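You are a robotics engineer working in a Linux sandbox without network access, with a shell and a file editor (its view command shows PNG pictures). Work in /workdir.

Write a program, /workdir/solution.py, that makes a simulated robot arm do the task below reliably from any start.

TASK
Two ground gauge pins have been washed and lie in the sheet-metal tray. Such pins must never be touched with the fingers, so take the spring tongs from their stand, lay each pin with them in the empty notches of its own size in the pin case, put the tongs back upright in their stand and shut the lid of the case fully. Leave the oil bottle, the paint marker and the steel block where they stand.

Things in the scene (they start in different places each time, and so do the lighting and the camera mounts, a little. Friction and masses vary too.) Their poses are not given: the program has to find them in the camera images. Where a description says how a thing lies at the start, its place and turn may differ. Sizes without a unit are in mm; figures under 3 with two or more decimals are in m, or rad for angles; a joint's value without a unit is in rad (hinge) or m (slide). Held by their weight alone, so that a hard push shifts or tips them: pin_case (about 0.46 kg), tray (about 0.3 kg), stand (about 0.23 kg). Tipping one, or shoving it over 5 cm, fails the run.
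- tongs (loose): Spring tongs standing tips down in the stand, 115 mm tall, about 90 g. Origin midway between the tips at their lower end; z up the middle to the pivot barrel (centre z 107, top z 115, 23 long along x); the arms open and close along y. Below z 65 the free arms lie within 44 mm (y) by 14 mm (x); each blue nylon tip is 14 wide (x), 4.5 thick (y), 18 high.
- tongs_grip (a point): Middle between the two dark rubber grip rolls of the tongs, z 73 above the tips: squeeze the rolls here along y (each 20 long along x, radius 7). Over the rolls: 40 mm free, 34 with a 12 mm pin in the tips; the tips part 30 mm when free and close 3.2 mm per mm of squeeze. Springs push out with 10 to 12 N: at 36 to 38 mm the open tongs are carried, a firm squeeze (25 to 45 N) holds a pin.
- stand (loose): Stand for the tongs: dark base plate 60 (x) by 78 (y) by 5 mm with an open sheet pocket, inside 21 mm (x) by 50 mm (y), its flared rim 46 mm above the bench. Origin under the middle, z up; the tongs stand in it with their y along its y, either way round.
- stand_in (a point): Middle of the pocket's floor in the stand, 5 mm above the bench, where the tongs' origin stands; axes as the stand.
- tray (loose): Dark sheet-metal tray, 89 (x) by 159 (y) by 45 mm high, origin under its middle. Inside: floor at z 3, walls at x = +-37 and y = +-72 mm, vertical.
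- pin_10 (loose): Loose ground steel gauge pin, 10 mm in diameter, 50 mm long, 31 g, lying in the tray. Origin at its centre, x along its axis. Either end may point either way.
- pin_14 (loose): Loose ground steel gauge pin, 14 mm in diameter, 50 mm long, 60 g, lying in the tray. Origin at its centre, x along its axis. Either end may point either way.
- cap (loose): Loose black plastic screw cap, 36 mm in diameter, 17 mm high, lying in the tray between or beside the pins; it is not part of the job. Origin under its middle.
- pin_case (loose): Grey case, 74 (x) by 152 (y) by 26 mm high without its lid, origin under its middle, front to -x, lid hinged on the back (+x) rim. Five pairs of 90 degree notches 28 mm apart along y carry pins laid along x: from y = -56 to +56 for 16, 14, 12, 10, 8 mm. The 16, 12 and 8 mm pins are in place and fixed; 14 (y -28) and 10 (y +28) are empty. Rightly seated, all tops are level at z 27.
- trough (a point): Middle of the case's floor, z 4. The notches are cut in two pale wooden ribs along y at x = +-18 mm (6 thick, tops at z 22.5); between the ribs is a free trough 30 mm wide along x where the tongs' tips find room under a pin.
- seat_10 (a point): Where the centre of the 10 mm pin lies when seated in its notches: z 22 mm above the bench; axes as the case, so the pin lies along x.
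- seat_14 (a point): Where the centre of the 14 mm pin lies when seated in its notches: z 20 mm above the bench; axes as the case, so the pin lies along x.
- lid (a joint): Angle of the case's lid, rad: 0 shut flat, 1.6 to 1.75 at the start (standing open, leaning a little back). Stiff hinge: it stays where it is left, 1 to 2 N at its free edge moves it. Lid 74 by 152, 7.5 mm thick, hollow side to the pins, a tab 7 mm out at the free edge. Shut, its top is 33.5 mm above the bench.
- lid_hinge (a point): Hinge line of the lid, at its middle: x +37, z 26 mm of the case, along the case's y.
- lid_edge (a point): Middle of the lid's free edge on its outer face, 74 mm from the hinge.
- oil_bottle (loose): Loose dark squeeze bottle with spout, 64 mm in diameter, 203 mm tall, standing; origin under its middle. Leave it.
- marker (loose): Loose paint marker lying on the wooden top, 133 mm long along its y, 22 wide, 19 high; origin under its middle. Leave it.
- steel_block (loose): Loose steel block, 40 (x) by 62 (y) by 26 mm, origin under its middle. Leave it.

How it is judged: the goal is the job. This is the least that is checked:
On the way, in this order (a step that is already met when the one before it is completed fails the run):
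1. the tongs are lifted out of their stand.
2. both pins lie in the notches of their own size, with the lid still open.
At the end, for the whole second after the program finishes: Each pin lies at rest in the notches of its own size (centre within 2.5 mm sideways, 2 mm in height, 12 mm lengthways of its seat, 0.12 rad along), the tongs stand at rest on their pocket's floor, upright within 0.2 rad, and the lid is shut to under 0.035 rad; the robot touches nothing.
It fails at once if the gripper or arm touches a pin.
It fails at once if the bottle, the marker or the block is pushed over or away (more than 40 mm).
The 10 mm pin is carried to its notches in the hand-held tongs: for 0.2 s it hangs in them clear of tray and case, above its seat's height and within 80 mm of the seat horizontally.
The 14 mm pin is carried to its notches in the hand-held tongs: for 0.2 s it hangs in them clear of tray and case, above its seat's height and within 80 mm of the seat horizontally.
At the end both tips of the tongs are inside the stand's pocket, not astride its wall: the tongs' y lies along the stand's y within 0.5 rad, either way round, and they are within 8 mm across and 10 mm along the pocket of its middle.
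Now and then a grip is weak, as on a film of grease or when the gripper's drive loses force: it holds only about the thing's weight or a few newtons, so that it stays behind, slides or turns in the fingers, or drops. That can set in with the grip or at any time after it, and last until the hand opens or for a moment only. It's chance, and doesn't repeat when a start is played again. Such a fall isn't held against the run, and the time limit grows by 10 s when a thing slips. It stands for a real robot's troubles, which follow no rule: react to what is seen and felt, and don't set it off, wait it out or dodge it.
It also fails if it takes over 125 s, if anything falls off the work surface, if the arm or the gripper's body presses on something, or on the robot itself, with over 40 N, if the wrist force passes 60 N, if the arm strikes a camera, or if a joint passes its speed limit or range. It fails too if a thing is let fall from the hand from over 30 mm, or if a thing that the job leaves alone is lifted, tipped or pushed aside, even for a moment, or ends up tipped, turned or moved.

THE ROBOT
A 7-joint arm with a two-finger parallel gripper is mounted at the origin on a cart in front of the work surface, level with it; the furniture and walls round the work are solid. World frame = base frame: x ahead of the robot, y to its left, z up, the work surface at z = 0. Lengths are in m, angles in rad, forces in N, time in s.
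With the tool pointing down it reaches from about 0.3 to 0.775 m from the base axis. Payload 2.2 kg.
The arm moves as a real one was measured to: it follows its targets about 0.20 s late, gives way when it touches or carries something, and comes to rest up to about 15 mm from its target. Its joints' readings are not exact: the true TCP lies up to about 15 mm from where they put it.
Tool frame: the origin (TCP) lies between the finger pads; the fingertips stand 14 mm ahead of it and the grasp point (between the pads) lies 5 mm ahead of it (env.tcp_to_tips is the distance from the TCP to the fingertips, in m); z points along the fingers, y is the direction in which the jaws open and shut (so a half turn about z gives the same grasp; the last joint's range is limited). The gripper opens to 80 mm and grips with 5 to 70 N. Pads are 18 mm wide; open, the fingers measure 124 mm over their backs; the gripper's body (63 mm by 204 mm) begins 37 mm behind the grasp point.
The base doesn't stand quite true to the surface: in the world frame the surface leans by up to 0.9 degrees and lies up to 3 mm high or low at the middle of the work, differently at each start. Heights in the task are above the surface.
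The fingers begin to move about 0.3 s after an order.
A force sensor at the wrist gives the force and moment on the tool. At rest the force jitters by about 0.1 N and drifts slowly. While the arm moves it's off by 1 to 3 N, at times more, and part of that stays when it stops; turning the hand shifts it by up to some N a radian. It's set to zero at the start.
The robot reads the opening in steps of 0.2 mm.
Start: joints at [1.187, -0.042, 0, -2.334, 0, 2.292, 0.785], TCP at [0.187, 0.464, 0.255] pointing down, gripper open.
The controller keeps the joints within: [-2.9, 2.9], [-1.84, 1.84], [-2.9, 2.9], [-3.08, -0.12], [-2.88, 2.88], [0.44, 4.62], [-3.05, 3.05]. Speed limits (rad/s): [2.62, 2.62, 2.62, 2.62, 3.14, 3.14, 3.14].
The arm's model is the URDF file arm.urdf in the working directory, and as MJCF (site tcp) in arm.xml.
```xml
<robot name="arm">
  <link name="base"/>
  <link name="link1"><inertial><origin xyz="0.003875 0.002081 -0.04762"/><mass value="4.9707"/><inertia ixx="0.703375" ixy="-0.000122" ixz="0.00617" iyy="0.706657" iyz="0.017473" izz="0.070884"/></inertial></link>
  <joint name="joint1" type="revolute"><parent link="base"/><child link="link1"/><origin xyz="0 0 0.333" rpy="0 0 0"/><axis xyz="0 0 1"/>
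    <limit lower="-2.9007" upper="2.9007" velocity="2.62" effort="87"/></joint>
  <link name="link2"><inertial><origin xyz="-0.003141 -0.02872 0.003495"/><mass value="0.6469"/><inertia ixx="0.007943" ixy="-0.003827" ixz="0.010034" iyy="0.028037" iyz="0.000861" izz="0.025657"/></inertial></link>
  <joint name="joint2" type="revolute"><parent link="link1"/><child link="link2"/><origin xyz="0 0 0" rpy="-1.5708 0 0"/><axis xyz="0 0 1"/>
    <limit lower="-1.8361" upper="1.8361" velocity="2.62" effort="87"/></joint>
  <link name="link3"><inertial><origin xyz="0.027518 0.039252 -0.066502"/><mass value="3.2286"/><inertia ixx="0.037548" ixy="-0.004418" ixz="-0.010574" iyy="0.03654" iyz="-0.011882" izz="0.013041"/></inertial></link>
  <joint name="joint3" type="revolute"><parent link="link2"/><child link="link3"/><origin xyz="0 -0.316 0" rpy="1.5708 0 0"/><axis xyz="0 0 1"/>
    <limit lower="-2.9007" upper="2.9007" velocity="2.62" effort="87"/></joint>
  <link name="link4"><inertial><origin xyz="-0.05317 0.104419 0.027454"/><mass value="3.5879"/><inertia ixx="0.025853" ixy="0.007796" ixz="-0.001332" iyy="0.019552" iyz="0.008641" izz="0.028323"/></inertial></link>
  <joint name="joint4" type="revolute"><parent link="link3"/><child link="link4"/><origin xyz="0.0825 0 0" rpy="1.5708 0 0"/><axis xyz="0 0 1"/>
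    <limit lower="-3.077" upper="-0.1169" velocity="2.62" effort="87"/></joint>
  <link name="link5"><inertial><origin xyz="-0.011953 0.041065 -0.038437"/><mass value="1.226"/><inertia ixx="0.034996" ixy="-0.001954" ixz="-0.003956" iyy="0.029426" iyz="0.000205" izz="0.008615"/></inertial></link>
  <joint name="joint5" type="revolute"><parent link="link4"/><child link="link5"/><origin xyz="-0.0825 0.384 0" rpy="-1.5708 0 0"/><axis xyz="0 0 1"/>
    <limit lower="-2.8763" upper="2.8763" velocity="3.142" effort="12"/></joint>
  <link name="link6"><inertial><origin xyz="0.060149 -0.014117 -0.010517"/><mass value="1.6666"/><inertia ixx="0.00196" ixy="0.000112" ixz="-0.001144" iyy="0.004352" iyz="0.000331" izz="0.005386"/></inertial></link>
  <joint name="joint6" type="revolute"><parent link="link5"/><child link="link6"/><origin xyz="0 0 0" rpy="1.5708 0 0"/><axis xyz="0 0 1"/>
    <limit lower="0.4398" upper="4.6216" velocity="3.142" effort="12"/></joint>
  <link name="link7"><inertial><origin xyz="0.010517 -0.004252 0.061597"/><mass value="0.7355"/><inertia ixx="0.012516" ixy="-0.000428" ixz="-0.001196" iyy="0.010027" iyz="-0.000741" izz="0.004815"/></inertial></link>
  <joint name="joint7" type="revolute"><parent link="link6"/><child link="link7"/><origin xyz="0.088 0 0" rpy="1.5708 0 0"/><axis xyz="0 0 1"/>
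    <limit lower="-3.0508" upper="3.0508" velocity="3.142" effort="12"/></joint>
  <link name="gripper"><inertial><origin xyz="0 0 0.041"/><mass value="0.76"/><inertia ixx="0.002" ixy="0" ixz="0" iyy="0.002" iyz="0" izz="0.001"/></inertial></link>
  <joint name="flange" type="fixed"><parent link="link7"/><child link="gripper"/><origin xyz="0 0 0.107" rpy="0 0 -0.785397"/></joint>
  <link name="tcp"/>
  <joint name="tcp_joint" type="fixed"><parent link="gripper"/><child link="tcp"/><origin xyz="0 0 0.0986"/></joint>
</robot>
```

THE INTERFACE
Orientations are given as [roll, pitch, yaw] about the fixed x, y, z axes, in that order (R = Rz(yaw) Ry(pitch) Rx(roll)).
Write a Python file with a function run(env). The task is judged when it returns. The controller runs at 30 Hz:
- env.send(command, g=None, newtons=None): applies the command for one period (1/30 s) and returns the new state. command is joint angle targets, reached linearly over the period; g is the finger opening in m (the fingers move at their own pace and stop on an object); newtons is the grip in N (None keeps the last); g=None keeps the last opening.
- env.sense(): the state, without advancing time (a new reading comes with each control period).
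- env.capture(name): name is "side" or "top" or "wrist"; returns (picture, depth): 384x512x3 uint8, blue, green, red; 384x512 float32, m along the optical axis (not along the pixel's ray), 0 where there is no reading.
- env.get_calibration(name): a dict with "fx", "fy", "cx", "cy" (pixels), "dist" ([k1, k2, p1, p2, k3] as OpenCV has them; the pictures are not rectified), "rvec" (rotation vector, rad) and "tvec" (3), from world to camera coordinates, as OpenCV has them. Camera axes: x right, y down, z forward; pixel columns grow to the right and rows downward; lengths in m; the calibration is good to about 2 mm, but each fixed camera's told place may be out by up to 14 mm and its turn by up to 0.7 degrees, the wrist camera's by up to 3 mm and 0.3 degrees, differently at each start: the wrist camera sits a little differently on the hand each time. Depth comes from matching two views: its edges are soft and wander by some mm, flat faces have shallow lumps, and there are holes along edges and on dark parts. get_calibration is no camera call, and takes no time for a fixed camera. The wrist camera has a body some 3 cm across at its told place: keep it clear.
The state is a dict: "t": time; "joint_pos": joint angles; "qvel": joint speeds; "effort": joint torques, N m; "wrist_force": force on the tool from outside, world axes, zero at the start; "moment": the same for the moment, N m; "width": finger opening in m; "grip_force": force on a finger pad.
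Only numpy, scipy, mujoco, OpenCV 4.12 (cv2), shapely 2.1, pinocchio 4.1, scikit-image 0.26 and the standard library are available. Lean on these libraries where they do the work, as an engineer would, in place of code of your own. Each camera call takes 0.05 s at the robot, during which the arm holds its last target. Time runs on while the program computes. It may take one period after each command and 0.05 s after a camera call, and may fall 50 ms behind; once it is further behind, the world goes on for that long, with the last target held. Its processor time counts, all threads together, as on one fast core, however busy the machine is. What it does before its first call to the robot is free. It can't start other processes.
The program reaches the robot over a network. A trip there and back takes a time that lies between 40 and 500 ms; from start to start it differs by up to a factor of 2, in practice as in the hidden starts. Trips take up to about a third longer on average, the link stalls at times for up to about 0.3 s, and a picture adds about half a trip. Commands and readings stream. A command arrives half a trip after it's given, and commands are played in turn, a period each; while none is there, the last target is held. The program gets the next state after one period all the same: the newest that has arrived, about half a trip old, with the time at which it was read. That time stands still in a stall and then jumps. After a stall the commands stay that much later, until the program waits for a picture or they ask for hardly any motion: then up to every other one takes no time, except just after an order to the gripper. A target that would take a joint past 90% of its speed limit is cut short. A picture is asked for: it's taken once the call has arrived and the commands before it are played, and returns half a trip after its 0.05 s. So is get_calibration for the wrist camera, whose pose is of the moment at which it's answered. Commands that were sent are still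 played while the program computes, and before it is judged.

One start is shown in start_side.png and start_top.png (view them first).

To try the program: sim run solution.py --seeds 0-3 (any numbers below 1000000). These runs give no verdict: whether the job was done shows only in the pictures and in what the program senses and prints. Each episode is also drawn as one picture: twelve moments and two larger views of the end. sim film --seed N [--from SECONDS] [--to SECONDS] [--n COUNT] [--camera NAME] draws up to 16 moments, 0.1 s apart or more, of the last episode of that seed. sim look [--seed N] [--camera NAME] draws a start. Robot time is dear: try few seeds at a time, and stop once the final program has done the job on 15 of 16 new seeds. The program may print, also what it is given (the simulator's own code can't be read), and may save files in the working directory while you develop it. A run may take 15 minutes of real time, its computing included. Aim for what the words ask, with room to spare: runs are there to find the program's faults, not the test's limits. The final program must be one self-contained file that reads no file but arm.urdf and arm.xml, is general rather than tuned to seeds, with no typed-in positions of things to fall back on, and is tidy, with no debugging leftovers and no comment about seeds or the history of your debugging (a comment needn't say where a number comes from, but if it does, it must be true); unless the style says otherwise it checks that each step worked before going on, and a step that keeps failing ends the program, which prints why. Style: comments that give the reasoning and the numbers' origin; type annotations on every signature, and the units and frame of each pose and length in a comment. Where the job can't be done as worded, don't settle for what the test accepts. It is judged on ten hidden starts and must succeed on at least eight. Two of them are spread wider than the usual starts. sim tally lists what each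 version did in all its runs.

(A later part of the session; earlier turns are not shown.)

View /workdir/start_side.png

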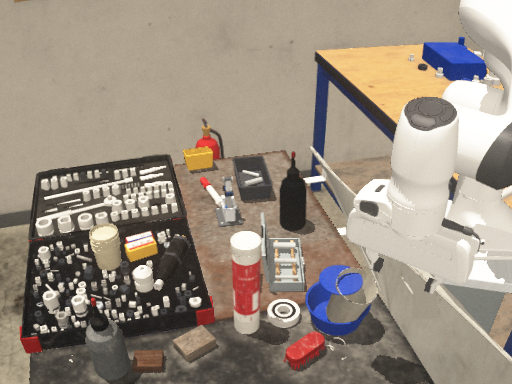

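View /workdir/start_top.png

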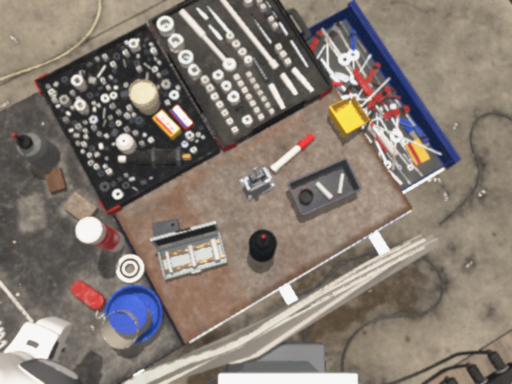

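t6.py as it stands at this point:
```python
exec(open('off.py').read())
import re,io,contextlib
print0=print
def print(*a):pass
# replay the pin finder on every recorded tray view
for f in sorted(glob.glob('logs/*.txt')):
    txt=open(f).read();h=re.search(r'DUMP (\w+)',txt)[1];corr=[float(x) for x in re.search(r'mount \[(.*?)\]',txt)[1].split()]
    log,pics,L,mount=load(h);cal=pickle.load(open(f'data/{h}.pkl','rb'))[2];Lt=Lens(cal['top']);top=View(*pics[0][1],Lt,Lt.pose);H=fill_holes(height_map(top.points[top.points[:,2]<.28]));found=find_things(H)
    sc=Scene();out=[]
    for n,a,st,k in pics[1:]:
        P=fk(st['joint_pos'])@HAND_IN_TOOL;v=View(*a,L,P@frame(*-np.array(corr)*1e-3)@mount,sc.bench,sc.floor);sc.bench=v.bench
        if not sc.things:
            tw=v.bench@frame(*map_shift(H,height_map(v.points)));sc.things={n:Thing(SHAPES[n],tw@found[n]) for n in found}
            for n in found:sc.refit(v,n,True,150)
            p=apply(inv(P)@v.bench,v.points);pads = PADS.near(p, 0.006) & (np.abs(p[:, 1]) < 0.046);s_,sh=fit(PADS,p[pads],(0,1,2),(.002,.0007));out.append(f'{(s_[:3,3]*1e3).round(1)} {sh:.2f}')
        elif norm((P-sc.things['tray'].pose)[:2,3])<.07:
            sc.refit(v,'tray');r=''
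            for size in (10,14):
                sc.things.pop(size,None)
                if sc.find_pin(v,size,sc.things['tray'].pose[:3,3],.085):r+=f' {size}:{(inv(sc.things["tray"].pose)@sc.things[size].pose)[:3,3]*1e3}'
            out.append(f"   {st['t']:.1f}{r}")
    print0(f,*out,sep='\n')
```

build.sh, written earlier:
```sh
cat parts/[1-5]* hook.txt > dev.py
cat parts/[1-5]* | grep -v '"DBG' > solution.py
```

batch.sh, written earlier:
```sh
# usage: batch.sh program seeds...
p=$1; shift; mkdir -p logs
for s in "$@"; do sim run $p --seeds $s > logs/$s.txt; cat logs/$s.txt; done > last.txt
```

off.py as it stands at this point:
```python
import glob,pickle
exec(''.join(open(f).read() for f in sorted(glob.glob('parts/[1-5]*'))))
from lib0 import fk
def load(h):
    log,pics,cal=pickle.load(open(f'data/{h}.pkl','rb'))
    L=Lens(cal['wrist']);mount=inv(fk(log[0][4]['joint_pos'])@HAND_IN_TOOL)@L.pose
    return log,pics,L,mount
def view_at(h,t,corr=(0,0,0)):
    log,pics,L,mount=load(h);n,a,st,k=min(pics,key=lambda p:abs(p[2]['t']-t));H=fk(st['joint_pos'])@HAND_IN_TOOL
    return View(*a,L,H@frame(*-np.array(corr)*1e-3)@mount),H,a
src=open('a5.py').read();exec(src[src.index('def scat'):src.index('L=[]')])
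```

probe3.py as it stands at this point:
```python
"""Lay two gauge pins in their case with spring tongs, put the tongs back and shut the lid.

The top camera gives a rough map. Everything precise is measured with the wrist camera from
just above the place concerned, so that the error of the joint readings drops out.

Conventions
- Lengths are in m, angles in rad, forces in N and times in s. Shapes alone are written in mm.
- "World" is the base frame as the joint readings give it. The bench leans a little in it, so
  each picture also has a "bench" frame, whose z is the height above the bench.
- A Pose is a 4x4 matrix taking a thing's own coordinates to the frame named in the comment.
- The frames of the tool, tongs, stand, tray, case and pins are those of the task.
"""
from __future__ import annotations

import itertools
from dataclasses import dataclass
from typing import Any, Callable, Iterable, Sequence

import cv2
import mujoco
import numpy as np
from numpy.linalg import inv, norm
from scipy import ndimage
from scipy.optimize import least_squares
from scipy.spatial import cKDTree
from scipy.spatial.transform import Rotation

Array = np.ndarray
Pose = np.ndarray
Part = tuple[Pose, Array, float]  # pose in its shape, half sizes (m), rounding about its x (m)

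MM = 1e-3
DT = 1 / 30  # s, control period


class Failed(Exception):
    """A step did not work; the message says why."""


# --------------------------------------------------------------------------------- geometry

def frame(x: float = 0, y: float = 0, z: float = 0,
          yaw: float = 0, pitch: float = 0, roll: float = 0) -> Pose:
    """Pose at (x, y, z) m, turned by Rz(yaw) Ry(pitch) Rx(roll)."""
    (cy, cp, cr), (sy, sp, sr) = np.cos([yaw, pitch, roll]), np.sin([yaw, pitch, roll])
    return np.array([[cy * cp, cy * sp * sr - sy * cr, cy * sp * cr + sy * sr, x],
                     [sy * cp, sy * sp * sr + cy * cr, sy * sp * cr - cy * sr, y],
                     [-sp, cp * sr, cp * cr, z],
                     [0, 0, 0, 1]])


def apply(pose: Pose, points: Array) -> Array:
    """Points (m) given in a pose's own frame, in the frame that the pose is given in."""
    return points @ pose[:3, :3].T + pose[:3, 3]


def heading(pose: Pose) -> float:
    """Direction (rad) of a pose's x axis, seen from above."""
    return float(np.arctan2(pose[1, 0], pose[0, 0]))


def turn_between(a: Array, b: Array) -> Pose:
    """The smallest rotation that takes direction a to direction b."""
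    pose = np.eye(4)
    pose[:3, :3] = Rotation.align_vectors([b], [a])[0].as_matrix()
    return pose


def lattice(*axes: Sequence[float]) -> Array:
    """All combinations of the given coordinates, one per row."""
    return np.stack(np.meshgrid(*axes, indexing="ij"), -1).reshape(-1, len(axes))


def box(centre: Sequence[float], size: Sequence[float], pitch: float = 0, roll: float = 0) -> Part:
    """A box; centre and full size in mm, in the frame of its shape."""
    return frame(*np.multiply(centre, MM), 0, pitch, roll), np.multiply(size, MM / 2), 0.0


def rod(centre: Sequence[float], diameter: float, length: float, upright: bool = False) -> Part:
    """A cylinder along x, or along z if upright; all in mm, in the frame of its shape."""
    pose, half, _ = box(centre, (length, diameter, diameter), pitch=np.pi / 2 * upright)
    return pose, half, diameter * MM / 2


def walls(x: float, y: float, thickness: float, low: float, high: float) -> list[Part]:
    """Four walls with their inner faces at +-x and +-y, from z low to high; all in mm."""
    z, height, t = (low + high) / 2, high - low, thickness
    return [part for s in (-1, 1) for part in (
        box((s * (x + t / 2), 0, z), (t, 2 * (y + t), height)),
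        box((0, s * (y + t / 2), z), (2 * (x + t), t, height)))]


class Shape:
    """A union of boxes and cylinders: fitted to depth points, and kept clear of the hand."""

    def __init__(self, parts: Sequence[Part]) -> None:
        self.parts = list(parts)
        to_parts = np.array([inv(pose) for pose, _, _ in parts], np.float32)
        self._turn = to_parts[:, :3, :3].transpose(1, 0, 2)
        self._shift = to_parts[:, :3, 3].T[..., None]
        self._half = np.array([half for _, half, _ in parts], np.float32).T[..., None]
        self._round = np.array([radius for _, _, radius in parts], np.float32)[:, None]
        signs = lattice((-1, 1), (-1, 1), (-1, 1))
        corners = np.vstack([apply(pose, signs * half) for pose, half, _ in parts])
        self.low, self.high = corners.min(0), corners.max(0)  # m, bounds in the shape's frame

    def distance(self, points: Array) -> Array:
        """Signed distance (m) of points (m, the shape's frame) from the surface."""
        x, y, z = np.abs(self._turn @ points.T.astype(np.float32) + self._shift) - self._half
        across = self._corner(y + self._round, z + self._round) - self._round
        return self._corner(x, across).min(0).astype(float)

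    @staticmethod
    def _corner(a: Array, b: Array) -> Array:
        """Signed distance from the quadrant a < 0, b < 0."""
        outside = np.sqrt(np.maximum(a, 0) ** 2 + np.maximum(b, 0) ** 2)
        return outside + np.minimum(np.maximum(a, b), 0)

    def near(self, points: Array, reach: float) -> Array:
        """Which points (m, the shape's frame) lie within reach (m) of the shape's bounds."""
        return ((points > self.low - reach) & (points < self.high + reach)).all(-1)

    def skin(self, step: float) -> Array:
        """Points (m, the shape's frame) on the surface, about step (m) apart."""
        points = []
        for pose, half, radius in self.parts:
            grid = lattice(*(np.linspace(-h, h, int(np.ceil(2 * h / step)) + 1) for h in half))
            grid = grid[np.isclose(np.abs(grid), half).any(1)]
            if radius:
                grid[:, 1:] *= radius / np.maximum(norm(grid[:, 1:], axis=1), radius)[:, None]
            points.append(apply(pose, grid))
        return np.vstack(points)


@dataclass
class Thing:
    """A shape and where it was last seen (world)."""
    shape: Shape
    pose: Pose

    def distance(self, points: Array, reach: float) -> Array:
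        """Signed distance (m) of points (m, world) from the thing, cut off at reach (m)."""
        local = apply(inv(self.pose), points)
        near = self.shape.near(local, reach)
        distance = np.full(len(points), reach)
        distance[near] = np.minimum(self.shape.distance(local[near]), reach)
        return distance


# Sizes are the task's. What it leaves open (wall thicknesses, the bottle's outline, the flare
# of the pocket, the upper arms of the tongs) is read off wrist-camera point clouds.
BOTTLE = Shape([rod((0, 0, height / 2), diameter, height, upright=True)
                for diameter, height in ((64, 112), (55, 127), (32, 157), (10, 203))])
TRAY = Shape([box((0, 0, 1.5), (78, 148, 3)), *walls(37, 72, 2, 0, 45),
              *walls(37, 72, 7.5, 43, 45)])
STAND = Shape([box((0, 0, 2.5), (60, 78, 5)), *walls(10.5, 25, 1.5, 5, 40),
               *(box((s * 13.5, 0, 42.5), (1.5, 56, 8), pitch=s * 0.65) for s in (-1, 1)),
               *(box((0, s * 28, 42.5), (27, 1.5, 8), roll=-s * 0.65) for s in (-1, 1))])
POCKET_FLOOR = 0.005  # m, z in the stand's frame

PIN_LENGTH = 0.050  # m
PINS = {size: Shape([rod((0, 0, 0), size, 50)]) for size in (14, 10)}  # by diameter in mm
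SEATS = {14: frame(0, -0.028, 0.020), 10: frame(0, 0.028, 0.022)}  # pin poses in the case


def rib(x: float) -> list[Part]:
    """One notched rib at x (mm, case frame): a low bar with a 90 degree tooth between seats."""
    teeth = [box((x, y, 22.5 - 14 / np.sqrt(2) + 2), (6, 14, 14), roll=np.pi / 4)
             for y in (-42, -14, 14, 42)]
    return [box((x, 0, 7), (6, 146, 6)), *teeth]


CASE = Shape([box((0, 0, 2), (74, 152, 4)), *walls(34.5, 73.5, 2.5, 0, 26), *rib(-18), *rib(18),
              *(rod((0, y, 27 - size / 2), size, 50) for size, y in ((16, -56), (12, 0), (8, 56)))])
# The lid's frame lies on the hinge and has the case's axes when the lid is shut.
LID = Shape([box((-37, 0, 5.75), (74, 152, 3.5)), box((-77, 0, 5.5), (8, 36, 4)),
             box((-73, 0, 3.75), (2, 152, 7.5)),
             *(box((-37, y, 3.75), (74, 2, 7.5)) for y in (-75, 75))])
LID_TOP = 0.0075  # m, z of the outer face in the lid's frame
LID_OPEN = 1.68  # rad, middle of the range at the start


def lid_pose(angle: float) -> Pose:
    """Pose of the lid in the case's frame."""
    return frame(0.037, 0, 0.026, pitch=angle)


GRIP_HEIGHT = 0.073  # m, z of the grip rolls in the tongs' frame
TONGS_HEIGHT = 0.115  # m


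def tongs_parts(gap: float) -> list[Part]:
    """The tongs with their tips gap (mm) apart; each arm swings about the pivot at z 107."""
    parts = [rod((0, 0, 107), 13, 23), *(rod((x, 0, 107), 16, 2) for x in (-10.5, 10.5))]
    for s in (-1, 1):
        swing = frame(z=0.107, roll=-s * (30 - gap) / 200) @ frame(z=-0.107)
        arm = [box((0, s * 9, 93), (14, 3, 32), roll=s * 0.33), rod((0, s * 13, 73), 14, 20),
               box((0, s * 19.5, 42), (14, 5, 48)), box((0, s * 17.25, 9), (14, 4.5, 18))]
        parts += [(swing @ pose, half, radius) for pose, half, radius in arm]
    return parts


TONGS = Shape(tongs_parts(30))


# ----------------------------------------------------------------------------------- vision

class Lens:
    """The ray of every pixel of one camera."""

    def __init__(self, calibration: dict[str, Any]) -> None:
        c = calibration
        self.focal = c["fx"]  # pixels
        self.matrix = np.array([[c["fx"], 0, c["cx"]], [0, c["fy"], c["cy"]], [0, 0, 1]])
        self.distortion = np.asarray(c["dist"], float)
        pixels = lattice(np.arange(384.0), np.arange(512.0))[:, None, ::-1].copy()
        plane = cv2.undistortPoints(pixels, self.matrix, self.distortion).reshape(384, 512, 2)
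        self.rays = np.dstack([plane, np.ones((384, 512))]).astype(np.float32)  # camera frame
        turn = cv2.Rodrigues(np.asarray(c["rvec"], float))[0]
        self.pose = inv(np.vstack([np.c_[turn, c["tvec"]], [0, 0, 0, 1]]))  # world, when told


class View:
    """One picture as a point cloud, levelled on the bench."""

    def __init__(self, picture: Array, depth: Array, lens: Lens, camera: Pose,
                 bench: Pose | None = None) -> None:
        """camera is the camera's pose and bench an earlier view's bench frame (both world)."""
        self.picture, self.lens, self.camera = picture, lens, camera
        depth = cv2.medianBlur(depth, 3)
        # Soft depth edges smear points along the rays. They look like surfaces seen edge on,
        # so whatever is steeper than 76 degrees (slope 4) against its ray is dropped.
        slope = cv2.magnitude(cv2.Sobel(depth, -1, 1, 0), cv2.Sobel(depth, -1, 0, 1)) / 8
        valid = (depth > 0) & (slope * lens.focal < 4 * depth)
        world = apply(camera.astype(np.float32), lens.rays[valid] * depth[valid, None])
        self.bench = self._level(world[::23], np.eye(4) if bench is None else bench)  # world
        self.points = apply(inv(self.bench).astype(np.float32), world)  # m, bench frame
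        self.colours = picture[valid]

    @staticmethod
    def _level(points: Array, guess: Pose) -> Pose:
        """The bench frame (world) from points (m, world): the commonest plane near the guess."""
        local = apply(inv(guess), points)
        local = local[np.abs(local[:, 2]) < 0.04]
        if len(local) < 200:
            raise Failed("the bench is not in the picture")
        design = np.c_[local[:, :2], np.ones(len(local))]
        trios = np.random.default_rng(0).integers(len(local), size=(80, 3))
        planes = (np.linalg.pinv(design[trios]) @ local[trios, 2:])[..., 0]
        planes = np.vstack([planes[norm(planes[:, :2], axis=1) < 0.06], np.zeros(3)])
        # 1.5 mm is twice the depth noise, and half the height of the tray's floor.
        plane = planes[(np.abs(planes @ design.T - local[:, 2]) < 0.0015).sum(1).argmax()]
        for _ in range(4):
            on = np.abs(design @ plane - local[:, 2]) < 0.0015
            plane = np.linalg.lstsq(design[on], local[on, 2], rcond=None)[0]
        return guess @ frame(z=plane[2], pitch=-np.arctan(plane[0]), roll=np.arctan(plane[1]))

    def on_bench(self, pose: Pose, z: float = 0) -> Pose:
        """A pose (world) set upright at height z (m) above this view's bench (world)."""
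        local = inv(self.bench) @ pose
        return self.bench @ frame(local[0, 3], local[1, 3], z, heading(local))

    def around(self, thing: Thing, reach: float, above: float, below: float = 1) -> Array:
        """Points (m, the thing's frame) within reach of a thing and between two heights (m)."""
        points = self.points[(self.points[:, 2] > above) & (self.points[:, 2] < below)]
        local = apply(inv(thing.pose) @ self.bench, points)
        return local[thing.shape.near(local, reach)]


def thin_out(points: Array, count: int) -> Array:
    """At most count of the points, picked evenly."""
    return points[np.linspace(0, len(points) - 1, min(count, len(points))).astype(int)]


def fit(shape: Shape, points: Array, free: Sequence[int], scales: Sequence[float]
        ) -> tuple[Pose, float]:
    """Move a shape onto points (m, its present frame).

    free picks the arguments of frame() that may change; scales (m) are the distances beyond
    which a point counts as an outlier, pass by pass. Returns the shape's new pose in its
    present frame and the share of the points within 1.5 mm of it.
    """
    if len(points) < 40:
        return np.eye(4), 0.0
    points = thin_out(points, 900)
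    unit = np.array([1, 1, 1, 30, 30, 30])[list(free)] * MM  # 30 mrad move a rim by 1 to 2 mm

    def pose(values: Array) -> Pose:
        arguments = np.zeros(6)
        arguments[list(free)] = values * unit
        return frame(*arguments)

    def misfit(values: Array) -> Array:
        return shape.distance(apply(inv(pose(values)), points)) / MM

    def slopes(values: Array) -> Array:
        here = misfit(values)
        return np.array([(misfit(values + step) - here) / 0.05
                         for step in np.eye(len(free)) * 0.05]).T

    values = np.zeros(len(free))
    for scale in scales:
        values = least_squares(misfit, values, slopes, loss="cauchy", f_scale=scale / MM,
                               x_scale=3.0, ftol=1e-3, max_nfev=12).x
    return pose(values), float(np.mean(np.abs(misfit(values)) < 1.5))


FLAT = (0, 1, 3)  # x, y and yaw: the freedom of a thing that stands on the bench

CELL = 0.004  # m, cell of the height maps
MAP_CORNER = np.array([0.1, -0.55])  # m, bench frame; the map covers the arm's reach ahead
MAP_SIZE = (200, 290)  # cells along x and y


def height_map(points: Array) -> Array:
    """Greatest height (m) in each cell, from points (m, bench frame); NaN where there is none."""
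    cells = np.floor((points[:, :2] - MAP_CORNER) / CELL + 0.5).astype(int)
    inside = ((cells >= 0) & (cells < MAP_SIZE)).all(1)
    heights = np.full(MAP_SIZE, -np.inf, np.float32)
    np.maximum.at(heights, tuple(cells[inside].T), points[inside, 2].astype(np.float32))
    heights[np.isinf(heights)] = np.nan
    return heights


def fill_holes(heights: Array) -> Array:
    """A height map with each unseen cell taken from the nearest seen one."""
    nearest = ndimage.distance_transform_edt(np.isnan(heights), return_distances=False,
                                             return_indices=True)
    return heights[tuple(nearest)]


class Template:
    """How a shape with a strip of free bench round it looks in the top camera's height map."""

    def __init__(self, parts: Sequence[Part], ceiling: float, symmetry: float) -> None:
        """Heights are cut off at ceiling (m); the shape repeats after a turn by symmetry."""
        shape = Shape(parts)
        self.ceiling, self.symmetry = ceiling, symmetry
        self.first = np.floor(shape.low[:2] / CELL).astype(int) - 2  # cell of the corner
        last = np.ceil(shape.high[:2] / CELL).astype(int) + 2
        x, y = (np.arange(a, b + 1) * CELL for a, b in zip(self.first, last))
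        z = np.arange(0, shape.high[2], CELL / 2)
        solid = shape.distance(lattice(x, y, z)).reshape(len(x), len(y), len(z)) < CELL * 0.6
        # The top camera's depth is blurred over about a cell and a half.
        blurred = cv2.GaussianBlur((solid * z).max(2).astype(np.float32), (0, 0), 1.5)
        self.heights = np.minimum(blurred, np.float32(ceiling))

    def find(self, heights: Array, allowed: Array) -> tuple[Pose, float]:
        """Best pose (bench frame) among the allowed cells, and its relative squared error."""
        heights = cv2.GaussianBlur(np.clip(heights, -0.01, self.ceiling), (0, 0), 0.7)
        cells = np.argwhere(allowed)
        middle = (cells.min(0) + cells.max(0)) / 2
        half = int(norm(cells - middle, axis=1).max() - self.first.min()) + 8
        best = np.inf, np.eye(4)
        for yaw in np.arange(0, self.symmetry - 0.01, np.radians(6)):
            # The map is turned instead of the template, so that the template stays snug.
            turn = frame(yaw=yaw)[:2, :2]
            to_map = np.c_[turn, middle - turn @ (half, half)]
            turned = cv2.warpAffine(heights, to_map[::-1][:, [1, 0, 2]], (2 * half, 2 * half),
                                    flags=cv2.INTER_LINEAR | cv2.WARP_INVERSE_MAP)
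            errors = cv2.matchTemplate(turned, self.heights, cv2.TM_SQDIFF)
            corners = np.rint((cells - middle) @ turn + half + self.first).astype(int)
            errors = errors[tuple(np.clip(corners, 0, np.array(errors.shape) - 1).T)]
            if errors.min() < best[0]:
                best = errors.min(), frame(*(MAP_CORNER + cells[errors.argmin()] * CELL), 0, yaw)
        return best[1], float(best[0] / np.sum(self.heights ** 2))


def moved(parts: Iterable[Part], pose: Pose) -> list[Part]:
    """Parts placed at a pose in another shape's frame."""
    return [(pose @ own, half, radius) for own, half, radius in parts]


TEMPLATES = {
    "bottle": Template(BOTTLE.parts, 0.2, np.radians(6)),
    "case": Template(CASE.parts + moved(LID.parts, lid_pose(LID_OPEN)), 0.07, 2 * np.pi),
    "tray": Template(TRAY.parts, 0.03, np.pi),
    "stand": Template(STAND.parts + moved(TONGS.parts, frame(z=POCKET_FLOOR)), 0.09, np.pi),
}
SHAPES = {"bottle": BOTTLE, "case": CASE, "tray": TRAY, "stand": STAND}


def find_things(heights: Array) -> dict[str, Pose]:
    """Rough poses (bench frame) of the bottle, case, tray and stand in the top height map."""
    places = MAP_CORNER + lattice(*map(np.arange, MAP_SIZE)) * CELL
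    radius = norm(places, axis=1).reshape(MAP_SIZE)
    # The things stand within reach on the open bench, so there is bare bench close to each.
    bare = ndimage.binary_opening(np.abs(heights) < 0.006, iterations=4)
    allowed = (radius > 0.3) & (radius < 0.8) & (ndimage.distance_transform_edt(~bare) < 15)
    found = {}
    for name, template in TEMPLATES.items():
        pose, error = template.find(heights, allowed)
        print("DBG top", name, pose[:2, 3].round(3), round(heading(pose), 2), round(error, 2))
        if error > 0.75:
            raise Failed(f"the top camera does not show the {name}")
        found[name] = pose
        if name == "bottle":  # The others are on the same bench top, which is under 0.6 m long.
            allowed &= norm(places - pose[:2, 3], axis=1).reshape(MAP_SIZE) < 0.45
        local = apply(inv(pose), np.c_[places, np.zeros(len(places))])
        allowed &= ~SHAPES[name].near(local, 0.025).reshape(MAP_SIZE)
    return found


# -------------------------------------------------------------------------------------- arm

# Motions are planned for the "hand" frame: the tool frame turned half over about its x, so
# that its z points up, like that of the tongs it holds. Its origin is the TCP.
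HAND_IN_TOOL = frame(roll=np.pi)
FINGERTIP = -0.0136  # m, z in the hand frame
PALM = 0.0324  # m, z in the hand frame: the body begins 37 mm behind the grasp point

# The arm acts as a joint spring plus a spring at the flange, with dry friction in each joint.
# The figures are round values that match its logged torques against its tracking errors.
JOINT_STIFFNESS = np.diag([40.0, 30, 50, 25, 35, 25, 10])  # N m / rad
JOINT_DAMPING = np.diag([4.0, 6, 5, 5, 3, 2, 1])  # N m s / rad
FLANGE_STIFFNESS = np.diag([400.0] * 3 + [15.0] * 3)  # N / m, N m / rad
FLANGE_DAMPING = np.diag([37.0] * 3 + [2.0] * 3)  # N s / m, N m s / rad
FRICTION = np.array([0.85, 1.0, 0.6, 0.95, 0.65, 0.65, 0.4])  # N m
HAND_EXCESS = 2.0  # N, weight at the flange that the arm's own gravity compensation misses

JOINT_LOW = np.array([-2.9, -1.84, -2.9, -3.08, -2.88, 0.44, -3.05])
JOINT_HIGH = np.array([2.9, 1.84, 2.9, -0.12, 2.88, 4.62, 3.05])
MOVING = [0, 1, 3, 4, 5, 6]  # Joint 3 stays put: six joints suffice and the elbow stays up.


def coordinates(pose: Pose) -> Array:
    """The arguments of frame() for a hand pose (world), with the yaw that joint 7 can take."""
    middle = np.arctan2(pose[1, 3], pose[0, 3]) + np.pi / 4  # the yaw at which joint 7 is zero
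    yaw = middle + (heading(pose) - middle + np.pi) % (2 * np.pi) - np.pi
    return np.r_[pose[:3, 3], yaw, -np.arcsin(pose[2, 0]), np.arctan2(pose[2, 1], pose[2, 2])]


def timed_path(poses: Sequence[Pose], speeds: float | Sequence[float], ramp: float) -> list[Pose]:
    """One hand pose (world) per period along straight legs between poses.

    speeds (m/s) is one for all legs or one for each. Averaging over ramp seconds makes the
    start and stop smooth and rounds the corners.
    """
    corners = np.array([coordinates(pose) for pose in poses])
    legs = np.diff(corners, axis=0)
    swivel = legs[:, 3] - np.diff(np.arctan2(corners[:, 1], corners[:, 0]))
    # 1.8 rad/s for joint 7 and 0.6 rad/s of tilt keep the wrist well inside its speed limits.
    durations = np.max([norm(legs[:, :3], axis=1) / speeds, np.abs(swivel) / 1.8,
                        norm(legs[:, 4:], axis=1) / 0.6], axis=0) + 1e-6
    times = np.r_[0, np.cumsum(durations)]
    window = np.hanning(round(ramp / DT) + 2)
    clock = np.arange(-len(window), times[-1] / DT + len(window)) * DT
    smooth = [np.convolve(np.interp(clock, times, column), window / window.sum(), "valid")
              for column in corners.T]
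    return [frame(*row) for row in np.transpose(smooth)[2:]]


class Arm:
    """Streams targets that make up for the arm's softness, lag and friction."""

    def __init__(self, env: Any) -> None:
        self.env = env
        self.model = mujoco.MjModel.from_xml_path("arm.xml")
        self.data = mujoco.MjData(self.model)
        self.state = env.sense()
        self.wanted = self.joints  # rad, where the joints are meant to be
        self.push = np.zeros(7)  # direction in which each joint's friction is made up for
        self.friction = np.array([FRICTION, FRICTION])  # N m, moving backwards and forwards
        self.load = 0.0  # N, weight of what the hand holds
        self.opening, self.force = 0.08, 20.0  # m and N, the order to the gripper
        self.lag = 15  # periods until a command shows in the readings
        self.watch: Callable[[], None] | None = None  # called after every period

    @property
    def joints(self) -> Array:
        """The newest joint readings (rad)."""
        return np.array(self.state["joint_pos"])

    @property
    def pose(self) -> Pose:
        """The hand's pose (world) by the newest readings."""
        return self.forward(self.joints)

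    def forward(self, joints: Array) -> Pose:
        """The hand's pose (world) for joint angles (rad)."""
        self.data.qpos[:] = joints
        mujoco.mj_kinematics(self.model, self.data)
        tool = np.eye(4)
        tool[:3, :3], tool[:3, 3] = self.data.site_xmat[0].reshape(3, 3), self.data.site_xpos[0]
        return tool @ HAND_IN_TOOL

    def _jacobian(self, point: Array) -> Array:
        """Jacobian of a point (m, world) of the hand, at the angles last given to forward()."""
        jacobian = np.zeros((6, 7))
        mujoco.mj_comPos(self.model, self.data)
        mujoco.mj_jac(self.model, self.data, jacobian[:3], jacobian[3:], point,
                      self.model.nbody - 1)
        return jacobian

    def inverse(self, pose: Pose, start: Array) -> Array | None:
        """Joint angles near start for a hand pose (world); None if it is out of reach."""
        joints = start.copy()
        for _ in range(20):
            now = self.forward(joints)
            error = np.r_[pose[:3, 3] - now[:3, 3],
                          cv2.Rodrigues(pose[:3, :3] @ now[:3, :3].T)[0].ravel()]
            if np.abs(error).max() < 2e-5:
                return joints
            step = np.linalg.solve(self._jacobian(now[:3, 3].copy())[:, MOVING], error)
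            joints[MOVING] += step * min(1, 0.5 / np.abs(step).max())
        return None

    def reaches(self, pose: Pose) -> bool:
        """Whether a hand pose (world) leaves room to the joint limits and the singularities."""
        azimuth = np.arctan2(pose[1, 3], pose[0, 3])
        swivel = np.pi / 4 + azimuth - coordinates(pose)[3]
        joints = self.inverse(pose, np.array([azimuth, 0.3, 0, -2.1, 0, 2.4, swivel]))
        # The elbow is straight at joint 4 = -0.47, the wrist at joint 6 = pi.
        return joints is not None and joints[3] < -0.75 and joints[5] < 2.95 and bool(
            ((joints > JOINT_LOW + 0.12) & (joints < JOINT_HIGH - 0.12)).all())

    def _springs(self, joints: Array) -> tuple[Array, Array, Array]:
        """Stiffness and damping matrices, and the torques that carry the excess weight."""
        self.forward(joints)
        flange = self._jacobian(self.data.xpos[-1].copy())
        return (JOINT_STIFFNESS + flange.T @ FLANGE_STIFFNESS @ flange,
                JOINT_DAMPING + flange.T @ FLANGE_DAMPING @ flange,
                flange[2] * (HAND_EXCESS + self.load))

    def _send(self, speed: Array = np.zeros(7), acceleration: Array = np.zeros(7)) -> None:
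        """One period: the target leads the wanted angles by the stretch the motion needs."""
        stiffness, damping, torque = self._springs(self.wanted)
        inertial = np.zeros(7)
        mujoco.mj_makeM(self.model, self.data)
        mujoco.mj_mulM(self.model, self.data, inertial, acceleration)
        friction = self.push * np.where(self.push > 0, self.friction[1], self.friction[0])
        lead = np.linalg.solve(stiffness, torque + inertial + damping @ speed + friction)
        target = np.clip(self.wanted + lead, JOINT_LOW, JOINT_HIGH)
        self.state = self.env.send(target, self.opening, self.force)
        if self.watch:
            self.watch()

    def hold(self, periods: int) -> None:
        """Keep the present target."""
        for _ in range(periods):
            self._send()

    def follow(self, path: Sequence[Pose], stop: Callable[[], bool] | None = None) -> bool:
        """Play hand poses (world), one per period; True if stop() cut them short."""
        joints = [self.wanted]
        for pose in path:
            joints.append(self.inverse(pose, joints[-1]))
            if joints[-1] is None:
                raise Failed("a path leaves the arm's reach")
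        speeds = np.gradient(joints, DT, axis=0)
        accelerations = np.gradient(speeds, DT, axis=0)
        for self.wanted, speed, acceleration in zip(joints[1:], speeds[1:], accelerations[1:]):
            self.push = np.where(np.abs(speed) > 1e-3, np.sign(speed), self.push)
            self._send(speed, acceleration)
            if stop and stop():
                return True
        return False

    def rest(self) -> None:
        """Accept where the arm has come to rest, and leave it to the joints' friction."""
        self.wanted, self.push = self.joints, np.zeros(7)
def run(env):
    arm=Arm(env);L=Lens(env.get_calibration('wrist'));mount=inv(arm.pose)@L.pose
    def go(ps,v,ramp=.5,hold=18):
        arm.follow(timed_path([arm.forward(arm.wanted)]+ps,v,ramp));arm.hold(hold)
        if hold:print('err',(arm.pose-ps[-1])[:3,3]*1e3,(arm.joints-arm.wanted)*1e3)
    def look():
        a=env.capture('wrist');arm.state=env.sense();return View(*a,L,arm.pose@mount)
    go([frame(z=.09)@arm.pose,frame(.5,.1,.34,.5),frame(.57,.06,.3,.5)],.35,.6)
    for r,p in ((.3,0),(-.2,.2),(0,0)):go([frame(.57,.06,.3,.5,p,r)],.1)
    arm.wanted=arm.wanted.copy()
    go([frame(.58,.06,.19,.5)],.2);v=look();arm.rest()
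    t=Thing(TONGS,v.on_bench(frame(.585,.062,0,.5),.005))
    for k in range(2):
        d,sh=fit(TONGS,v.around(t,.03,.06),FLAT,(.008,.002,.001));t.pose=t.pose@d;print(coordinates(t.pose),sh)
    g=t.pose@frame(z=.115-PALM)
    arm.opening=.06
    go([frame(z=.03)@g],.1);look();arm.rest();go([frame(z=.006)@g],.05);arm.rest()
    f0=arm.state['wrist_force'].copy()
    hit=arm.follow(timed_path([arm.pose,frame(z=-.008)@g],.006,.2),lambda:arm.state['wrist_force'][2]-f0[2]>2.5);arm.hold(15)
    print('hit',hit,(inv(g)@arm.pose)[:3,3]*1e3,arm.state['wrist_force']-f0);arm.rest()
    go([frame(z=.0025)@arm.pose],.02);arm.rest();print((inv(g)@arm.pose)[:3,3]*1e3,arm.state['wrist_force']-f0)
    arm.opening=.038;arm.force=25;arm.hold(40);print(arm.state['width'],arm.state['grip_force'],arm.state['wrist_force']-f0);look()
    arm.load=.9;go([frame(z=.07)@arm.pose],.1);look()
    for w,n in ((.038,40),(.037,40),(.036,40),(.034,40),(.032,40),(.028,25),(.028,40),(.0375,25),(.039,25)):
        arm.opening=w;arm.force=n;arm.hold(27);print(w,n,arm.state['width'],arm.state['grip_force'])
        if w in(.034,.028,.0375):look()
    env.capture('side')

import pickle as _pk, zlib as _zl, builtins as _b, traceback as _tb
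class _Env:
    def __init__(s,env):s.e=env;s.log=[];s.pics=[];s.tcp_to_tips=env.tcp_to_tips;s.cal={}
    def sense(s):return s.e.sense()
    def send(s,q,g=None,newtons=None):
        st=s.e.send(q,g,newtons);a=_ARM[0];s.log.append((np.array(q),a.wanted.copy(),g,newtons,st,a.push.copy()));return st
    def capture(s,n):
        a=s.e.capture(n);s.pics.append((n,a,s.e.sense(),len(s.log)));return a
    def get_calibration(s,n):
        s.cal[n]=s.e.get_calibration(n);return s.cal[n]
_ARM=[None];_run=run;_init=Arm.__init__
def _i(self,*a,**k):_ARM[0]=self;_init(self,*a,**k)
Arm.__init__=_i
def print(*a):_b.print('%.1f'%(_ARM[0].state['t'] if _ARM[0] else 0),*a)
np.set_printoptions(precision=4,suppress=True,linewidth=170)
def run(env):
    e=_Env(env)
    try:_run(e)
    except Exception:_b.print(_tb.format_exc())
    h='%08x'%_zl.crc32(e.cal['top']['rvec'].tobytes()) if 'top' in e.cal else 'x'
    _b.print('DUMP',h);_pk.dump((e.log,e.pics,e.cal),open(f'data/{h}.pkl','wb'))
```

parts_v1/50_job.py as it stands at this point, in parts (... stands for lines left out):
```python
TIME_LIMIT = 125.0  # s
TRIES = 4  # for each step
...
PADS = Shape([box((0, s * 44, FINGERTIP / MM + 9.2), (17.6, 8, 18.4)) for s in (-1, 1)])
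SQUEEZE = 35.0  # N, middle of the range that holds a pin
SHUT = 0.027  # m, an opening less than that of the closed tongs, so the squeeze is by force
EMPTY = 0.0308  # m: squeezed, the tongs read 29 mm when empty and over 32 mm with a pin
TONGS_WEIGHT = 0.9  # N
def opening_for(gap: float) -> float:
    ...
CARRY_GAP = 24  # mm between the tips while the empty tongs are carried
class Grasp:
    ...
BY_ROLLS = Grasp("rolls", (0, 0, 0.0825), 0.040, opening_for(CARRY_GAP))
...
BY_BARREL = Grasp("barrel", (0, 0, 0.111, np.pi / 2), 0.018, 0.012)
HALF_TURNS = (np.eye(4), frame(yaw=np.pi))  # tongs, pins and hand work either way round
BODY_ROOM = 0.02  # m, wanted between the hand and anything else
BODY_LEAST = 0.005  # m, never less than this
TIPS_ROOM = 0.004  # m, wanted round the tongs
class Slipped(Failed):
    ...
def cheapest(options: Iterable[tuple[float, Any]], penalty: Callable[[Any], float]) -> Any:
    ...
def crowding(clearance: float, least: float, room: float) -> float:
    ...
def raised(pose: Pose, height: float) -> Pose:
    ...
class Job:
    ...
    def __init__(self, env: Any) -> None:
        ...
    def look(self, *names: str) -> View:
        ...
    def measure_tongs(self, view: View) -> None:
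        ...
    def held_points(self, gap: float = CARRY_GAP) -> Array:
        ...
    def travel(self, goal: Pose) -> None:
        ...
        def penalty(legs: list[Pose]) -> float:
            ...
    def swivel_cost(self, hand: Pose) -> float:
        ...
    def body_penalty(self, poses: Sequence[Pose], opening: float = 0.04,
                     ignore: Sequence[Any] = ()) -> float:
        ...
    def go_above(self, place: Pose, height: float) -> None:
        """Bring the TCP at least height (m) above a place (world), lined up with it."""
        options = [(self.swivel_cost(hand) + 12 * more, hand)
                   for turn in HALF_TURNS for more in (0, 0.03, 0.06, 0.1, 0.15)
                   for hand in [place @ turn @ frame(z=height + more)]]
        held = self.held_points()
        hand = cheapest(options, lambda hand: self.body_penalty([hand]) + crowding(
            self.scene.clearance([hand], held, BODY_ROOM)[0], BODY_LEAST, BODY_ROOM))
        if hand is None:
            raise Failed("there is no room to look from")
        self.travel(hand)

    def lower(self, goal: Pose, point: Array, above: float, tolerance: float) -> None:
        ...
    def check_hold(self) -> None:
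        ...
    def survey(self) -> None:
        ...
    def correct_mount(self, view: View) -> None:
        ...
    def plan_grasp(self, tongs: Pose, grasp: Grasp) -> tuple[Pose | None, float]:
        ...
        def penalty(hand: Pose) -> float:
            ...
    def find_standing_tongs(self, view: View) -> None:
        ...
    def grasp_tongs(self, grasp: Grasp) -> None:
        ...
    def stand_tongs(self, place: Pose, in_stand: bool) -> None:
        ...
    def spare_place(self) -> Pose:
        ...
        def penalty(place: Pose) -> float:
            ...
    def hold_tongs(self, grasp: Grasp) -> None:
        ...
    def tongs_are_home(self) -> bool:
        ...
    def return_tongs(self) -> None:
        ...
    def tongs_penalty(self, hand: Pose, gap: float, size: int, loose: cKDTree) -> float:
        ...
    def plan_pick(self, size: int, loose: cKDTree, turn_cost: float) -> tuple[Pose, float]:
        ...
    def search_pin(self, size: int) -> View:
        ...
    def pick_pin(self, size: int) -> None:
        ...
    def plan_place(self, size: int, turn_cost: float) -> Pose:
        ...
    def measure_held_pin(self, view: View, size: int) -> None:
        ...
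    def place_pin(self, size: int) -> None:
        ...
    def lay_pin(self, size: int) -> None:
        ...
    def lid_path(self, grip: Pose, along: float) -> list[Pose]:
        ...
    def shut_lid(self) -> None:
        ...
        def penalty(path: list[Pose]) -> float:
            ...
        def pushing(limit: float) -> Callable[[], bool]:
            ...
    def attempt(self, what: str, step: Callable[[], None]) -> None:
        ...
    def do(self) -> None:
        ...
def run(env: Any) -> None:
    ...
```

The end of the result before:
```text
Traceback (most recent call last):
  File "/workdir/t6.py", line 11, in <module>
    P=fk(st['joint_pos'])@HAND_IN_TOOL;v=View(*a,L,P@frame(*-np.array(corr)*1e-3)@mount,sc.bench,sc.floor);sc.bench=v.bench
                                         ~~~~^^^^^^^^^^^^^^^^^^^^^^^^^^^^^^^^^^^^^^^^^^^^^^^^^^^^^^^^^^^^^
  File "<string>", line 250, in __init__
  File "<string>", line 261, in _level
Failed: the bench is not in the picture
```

```bash
cd /workdir; sed -i 's/s.cal\[n\]=s.e.get_calibration(n);return s.cal\[n\]/c=s.e.get_calibration(n);s.cal.setdefault(n,c);return c/' hook.txt
python - <<'E'
s=open('off.py').read()
s=s.replace("    return log,pics,L,mount","""    if norm(mount[:3,3])>.12:
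        mount=min((inv(fk(l[4]['joint_pos'])@HAND_IN_TOOL)@L.pose for l in log[-150:] if abs(l[4]['qvel']).max()<.015),key=lambda M:norm(M[:3,3]-[.0639,-.0202,.0778]))
    return log,pics,L,mount""")
open('off.py','w').write(s)
E
python t6.py 2>&1 | sed -E 's/([0-9]\.[0-9])[0-9]+/\1/g'
```

```text
logs/10.txt
[ 0.1  0.  -0. ] 1.0
   13.2 10:[-7.7 -1.1   7.3] 14:[ -2.3 -46.0   9.6 ]
   15.0 10:[-6.6 -0.8  7.6] 14:[ -2.0 -46.0   9.6]
   32.1 10:[-7.8 -0.8  7.6]
logs/16.txt
[-0.   0.1 -0. ] 1.0
   14.2 10:[-9.8  0.9  7.4] 14:[ 2.1 46.2  9.5]
   16.4 10:[-10.2   0.4   7.5] 14:[ 0.7 45.4  9.6]
   34.9 10:[-9.9 -0.0  7.6]
logs/21.txt
[-0.   0.1 -0. ] 1.0
   12.9 10:[ 7.7 -1.2  7.4] 14:[  5.1 -46.0   9.6]
   14.6 14:[  5.1 -46.3   9.6]
   30.4 10:[ 7.9 -1.0  7.5]
logs/23.txt
[-0.  0. -0.] 1.0
   13.4 10:[-3.1 32.1  7.7] 14:[8.6 0.1 9.8]
   15.2 10:[-0.1 34.8  7.7] 14:[8.6 1.2 9.8]
   30.1 10:[-2.8 32.3   7.7]
   32.2 10:[-4.0 32.4  7.6]
   34.4 10:[-2.5 33.1   7.7]
logs/4.txt
[-0.  0.  0.] 1.0
   23.8 10:[  0.1 -45.2   7.5] 14:[ 3.5  45.3  9.6]
   25.6 10:[  0.4 -44.7   7.6] 14:[10.2  42.9   9.9]
   32.1 10:[  1.3 -45.0   7.6] 14:[ 3.5 45.2  9.6]
   33.8 10:[ -0.3 -45.2   7.7] 14:[ 7.5 43.1  9.8]
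   35.4 10:[  1.4  -45.2   7.6] 14:[ 4.0 45.5  9.7]
   48.9 10:[  0.0 -45.4   7.6]
   50.8 10:[  0.3 -45.4   7.6]
logs/5.txt
[-0.1  0.1  0. ] 1.0
   12.4 10:[ -3.6 -44.8   7.5] 14:[ 6.2 -1.1  9.7]
   14.3 10:[ -3.8 -45.4   7.6] 14:[ 5.8 -1.4  9.7]
   29.7 10:[ -3.9 -46.0     7.6]
logs/9.txt
[0.  0.1 0. ] 1.0
   12.4 10:[0.4 3.2  7.7] 14:[  3.7 -46.8      9.8 ]
   14.1 14:[  3.9 -46.5   9.7]
   28.9 10:[0.2  3.2 7.6]
```

```bash
cd /workdir; python - <<'E'
s=open('parts/50_job.py').read()
s=s.replace('''        options = [(self.swivel_cost(hand) + 12 * more, hand)''','''        # The hand stays 20 mm back, so that the tongs' tips do not hide the place.
        options = [(self.swivel_cost(hand) + 12 * more, hand)''').replace("place @ turn @ frame(z=height + more)","place @ turn @ frame(-0.02, 0, height + more)")
open('parts/50_job.py','w').write(s)
E
cat > summ.sh <<'E'
grep -E "^seed.*ran|peaks|Trouble|Stopped|Trace|Error|line |DUMP|pinch|turned|pressed|lid [0-9]|lid path|fail|stock|ended|slip" last.txt | sed -E 's/([0-9]\.[0-9]{3})[0-9]+/\1/g; s/peaks \(.*\)://'
E
sh build.sh; sh batch.sh dev.py 4 6 20; sh summ.sh
```

```text
seed 4: ran (82.86 s, 3.23 s of it while the program computed)
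   {'wrist_N': 11.57, 'joint_speed': 0.58}
    36.7 DBG lid 4019 1.664 0.994
    51.3 DBG lid 4428 1.666 0.998
    71.8 DBG pinch None inf
    71.8 DBG lid path [ 3.921  0.105 -0.106] -0.025 1.258
    75.1 DBG lid 6497 1.660 1.0
    75.1 DBG lid path [ 3.921  0.105 -0.106] -0.025 1.304
    79.8 DBG pressed [-3.117 -0.474  9.967] [-0.493 -0.208 -1.838]
    81.4 DBG lid 23745 0.002 0.904
    DUMP d0e44d77
seed 6: ran (69.41 s, 1.45 s of it while the program computed)
   {'wrist_N': 9.71, 'joint_speed': 0.63}
    27.0 DBG lid 5740 1.680 0.933
    41.1 DBG lid 2036 1.678 0.917
    48.9 DBG pinch (1, -0.032, -0.2, 1.1) 0.0
    51.5 DBG lid 5117 1.724 0.998
    55.3 DBG pinched 0.006 50.000
    57.8 DBG turned 0.006 [-0.765 -0.464  5.157]
    59.5 DBG lid path [ 1.570 -0.      0.    ] 0 0.0
    62.4 DBG lid 15608 1.128 0.988
    62.4 DBG lid path [ 1.570 -0.      0.    ] 0 0.0
    66.3 DBG pressed [-2.948  -1.040  7.577 ] [ 0.206  -0.998 -0.941]
    67.9 DBG lid 20613 -0.000 0.995
    DUMP 4eaa8ee3
seed 20: ran (71.76 s, 1.57 s of it while the program computed)
   {'wrist_N': 10.69, 'joint_speed': 0.62}
    28.6 DBG lid 5045 1.637 1.0
    44.3 DBG lid 4760 1.641 0.998
    52.0 DBG pinch (1, -0.032, 0.2, 1.1) 0.0
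    54.5 DBG lid 5237 1.638 1.0
    58.4 DBG pinched 0.006 50.000
    60.3 DBG turned 0.006 [-1.493  0.277  2.230]
    62.1 DBG lid path [ 2.356 -0.      0.    ] 0 0.0
    64.4 DBG lid 13023 1.143 0.984
    64.4 DBG lid path [ 2.356 -0.      0.    ] 0 0.0
    68.5 DBG pressed [-4.129 -0.808  8.117] [ 0.065  0.249  -0.043]
    70.2 DBG lid 21793 0.001 0.995
    DUMP 235767af
```

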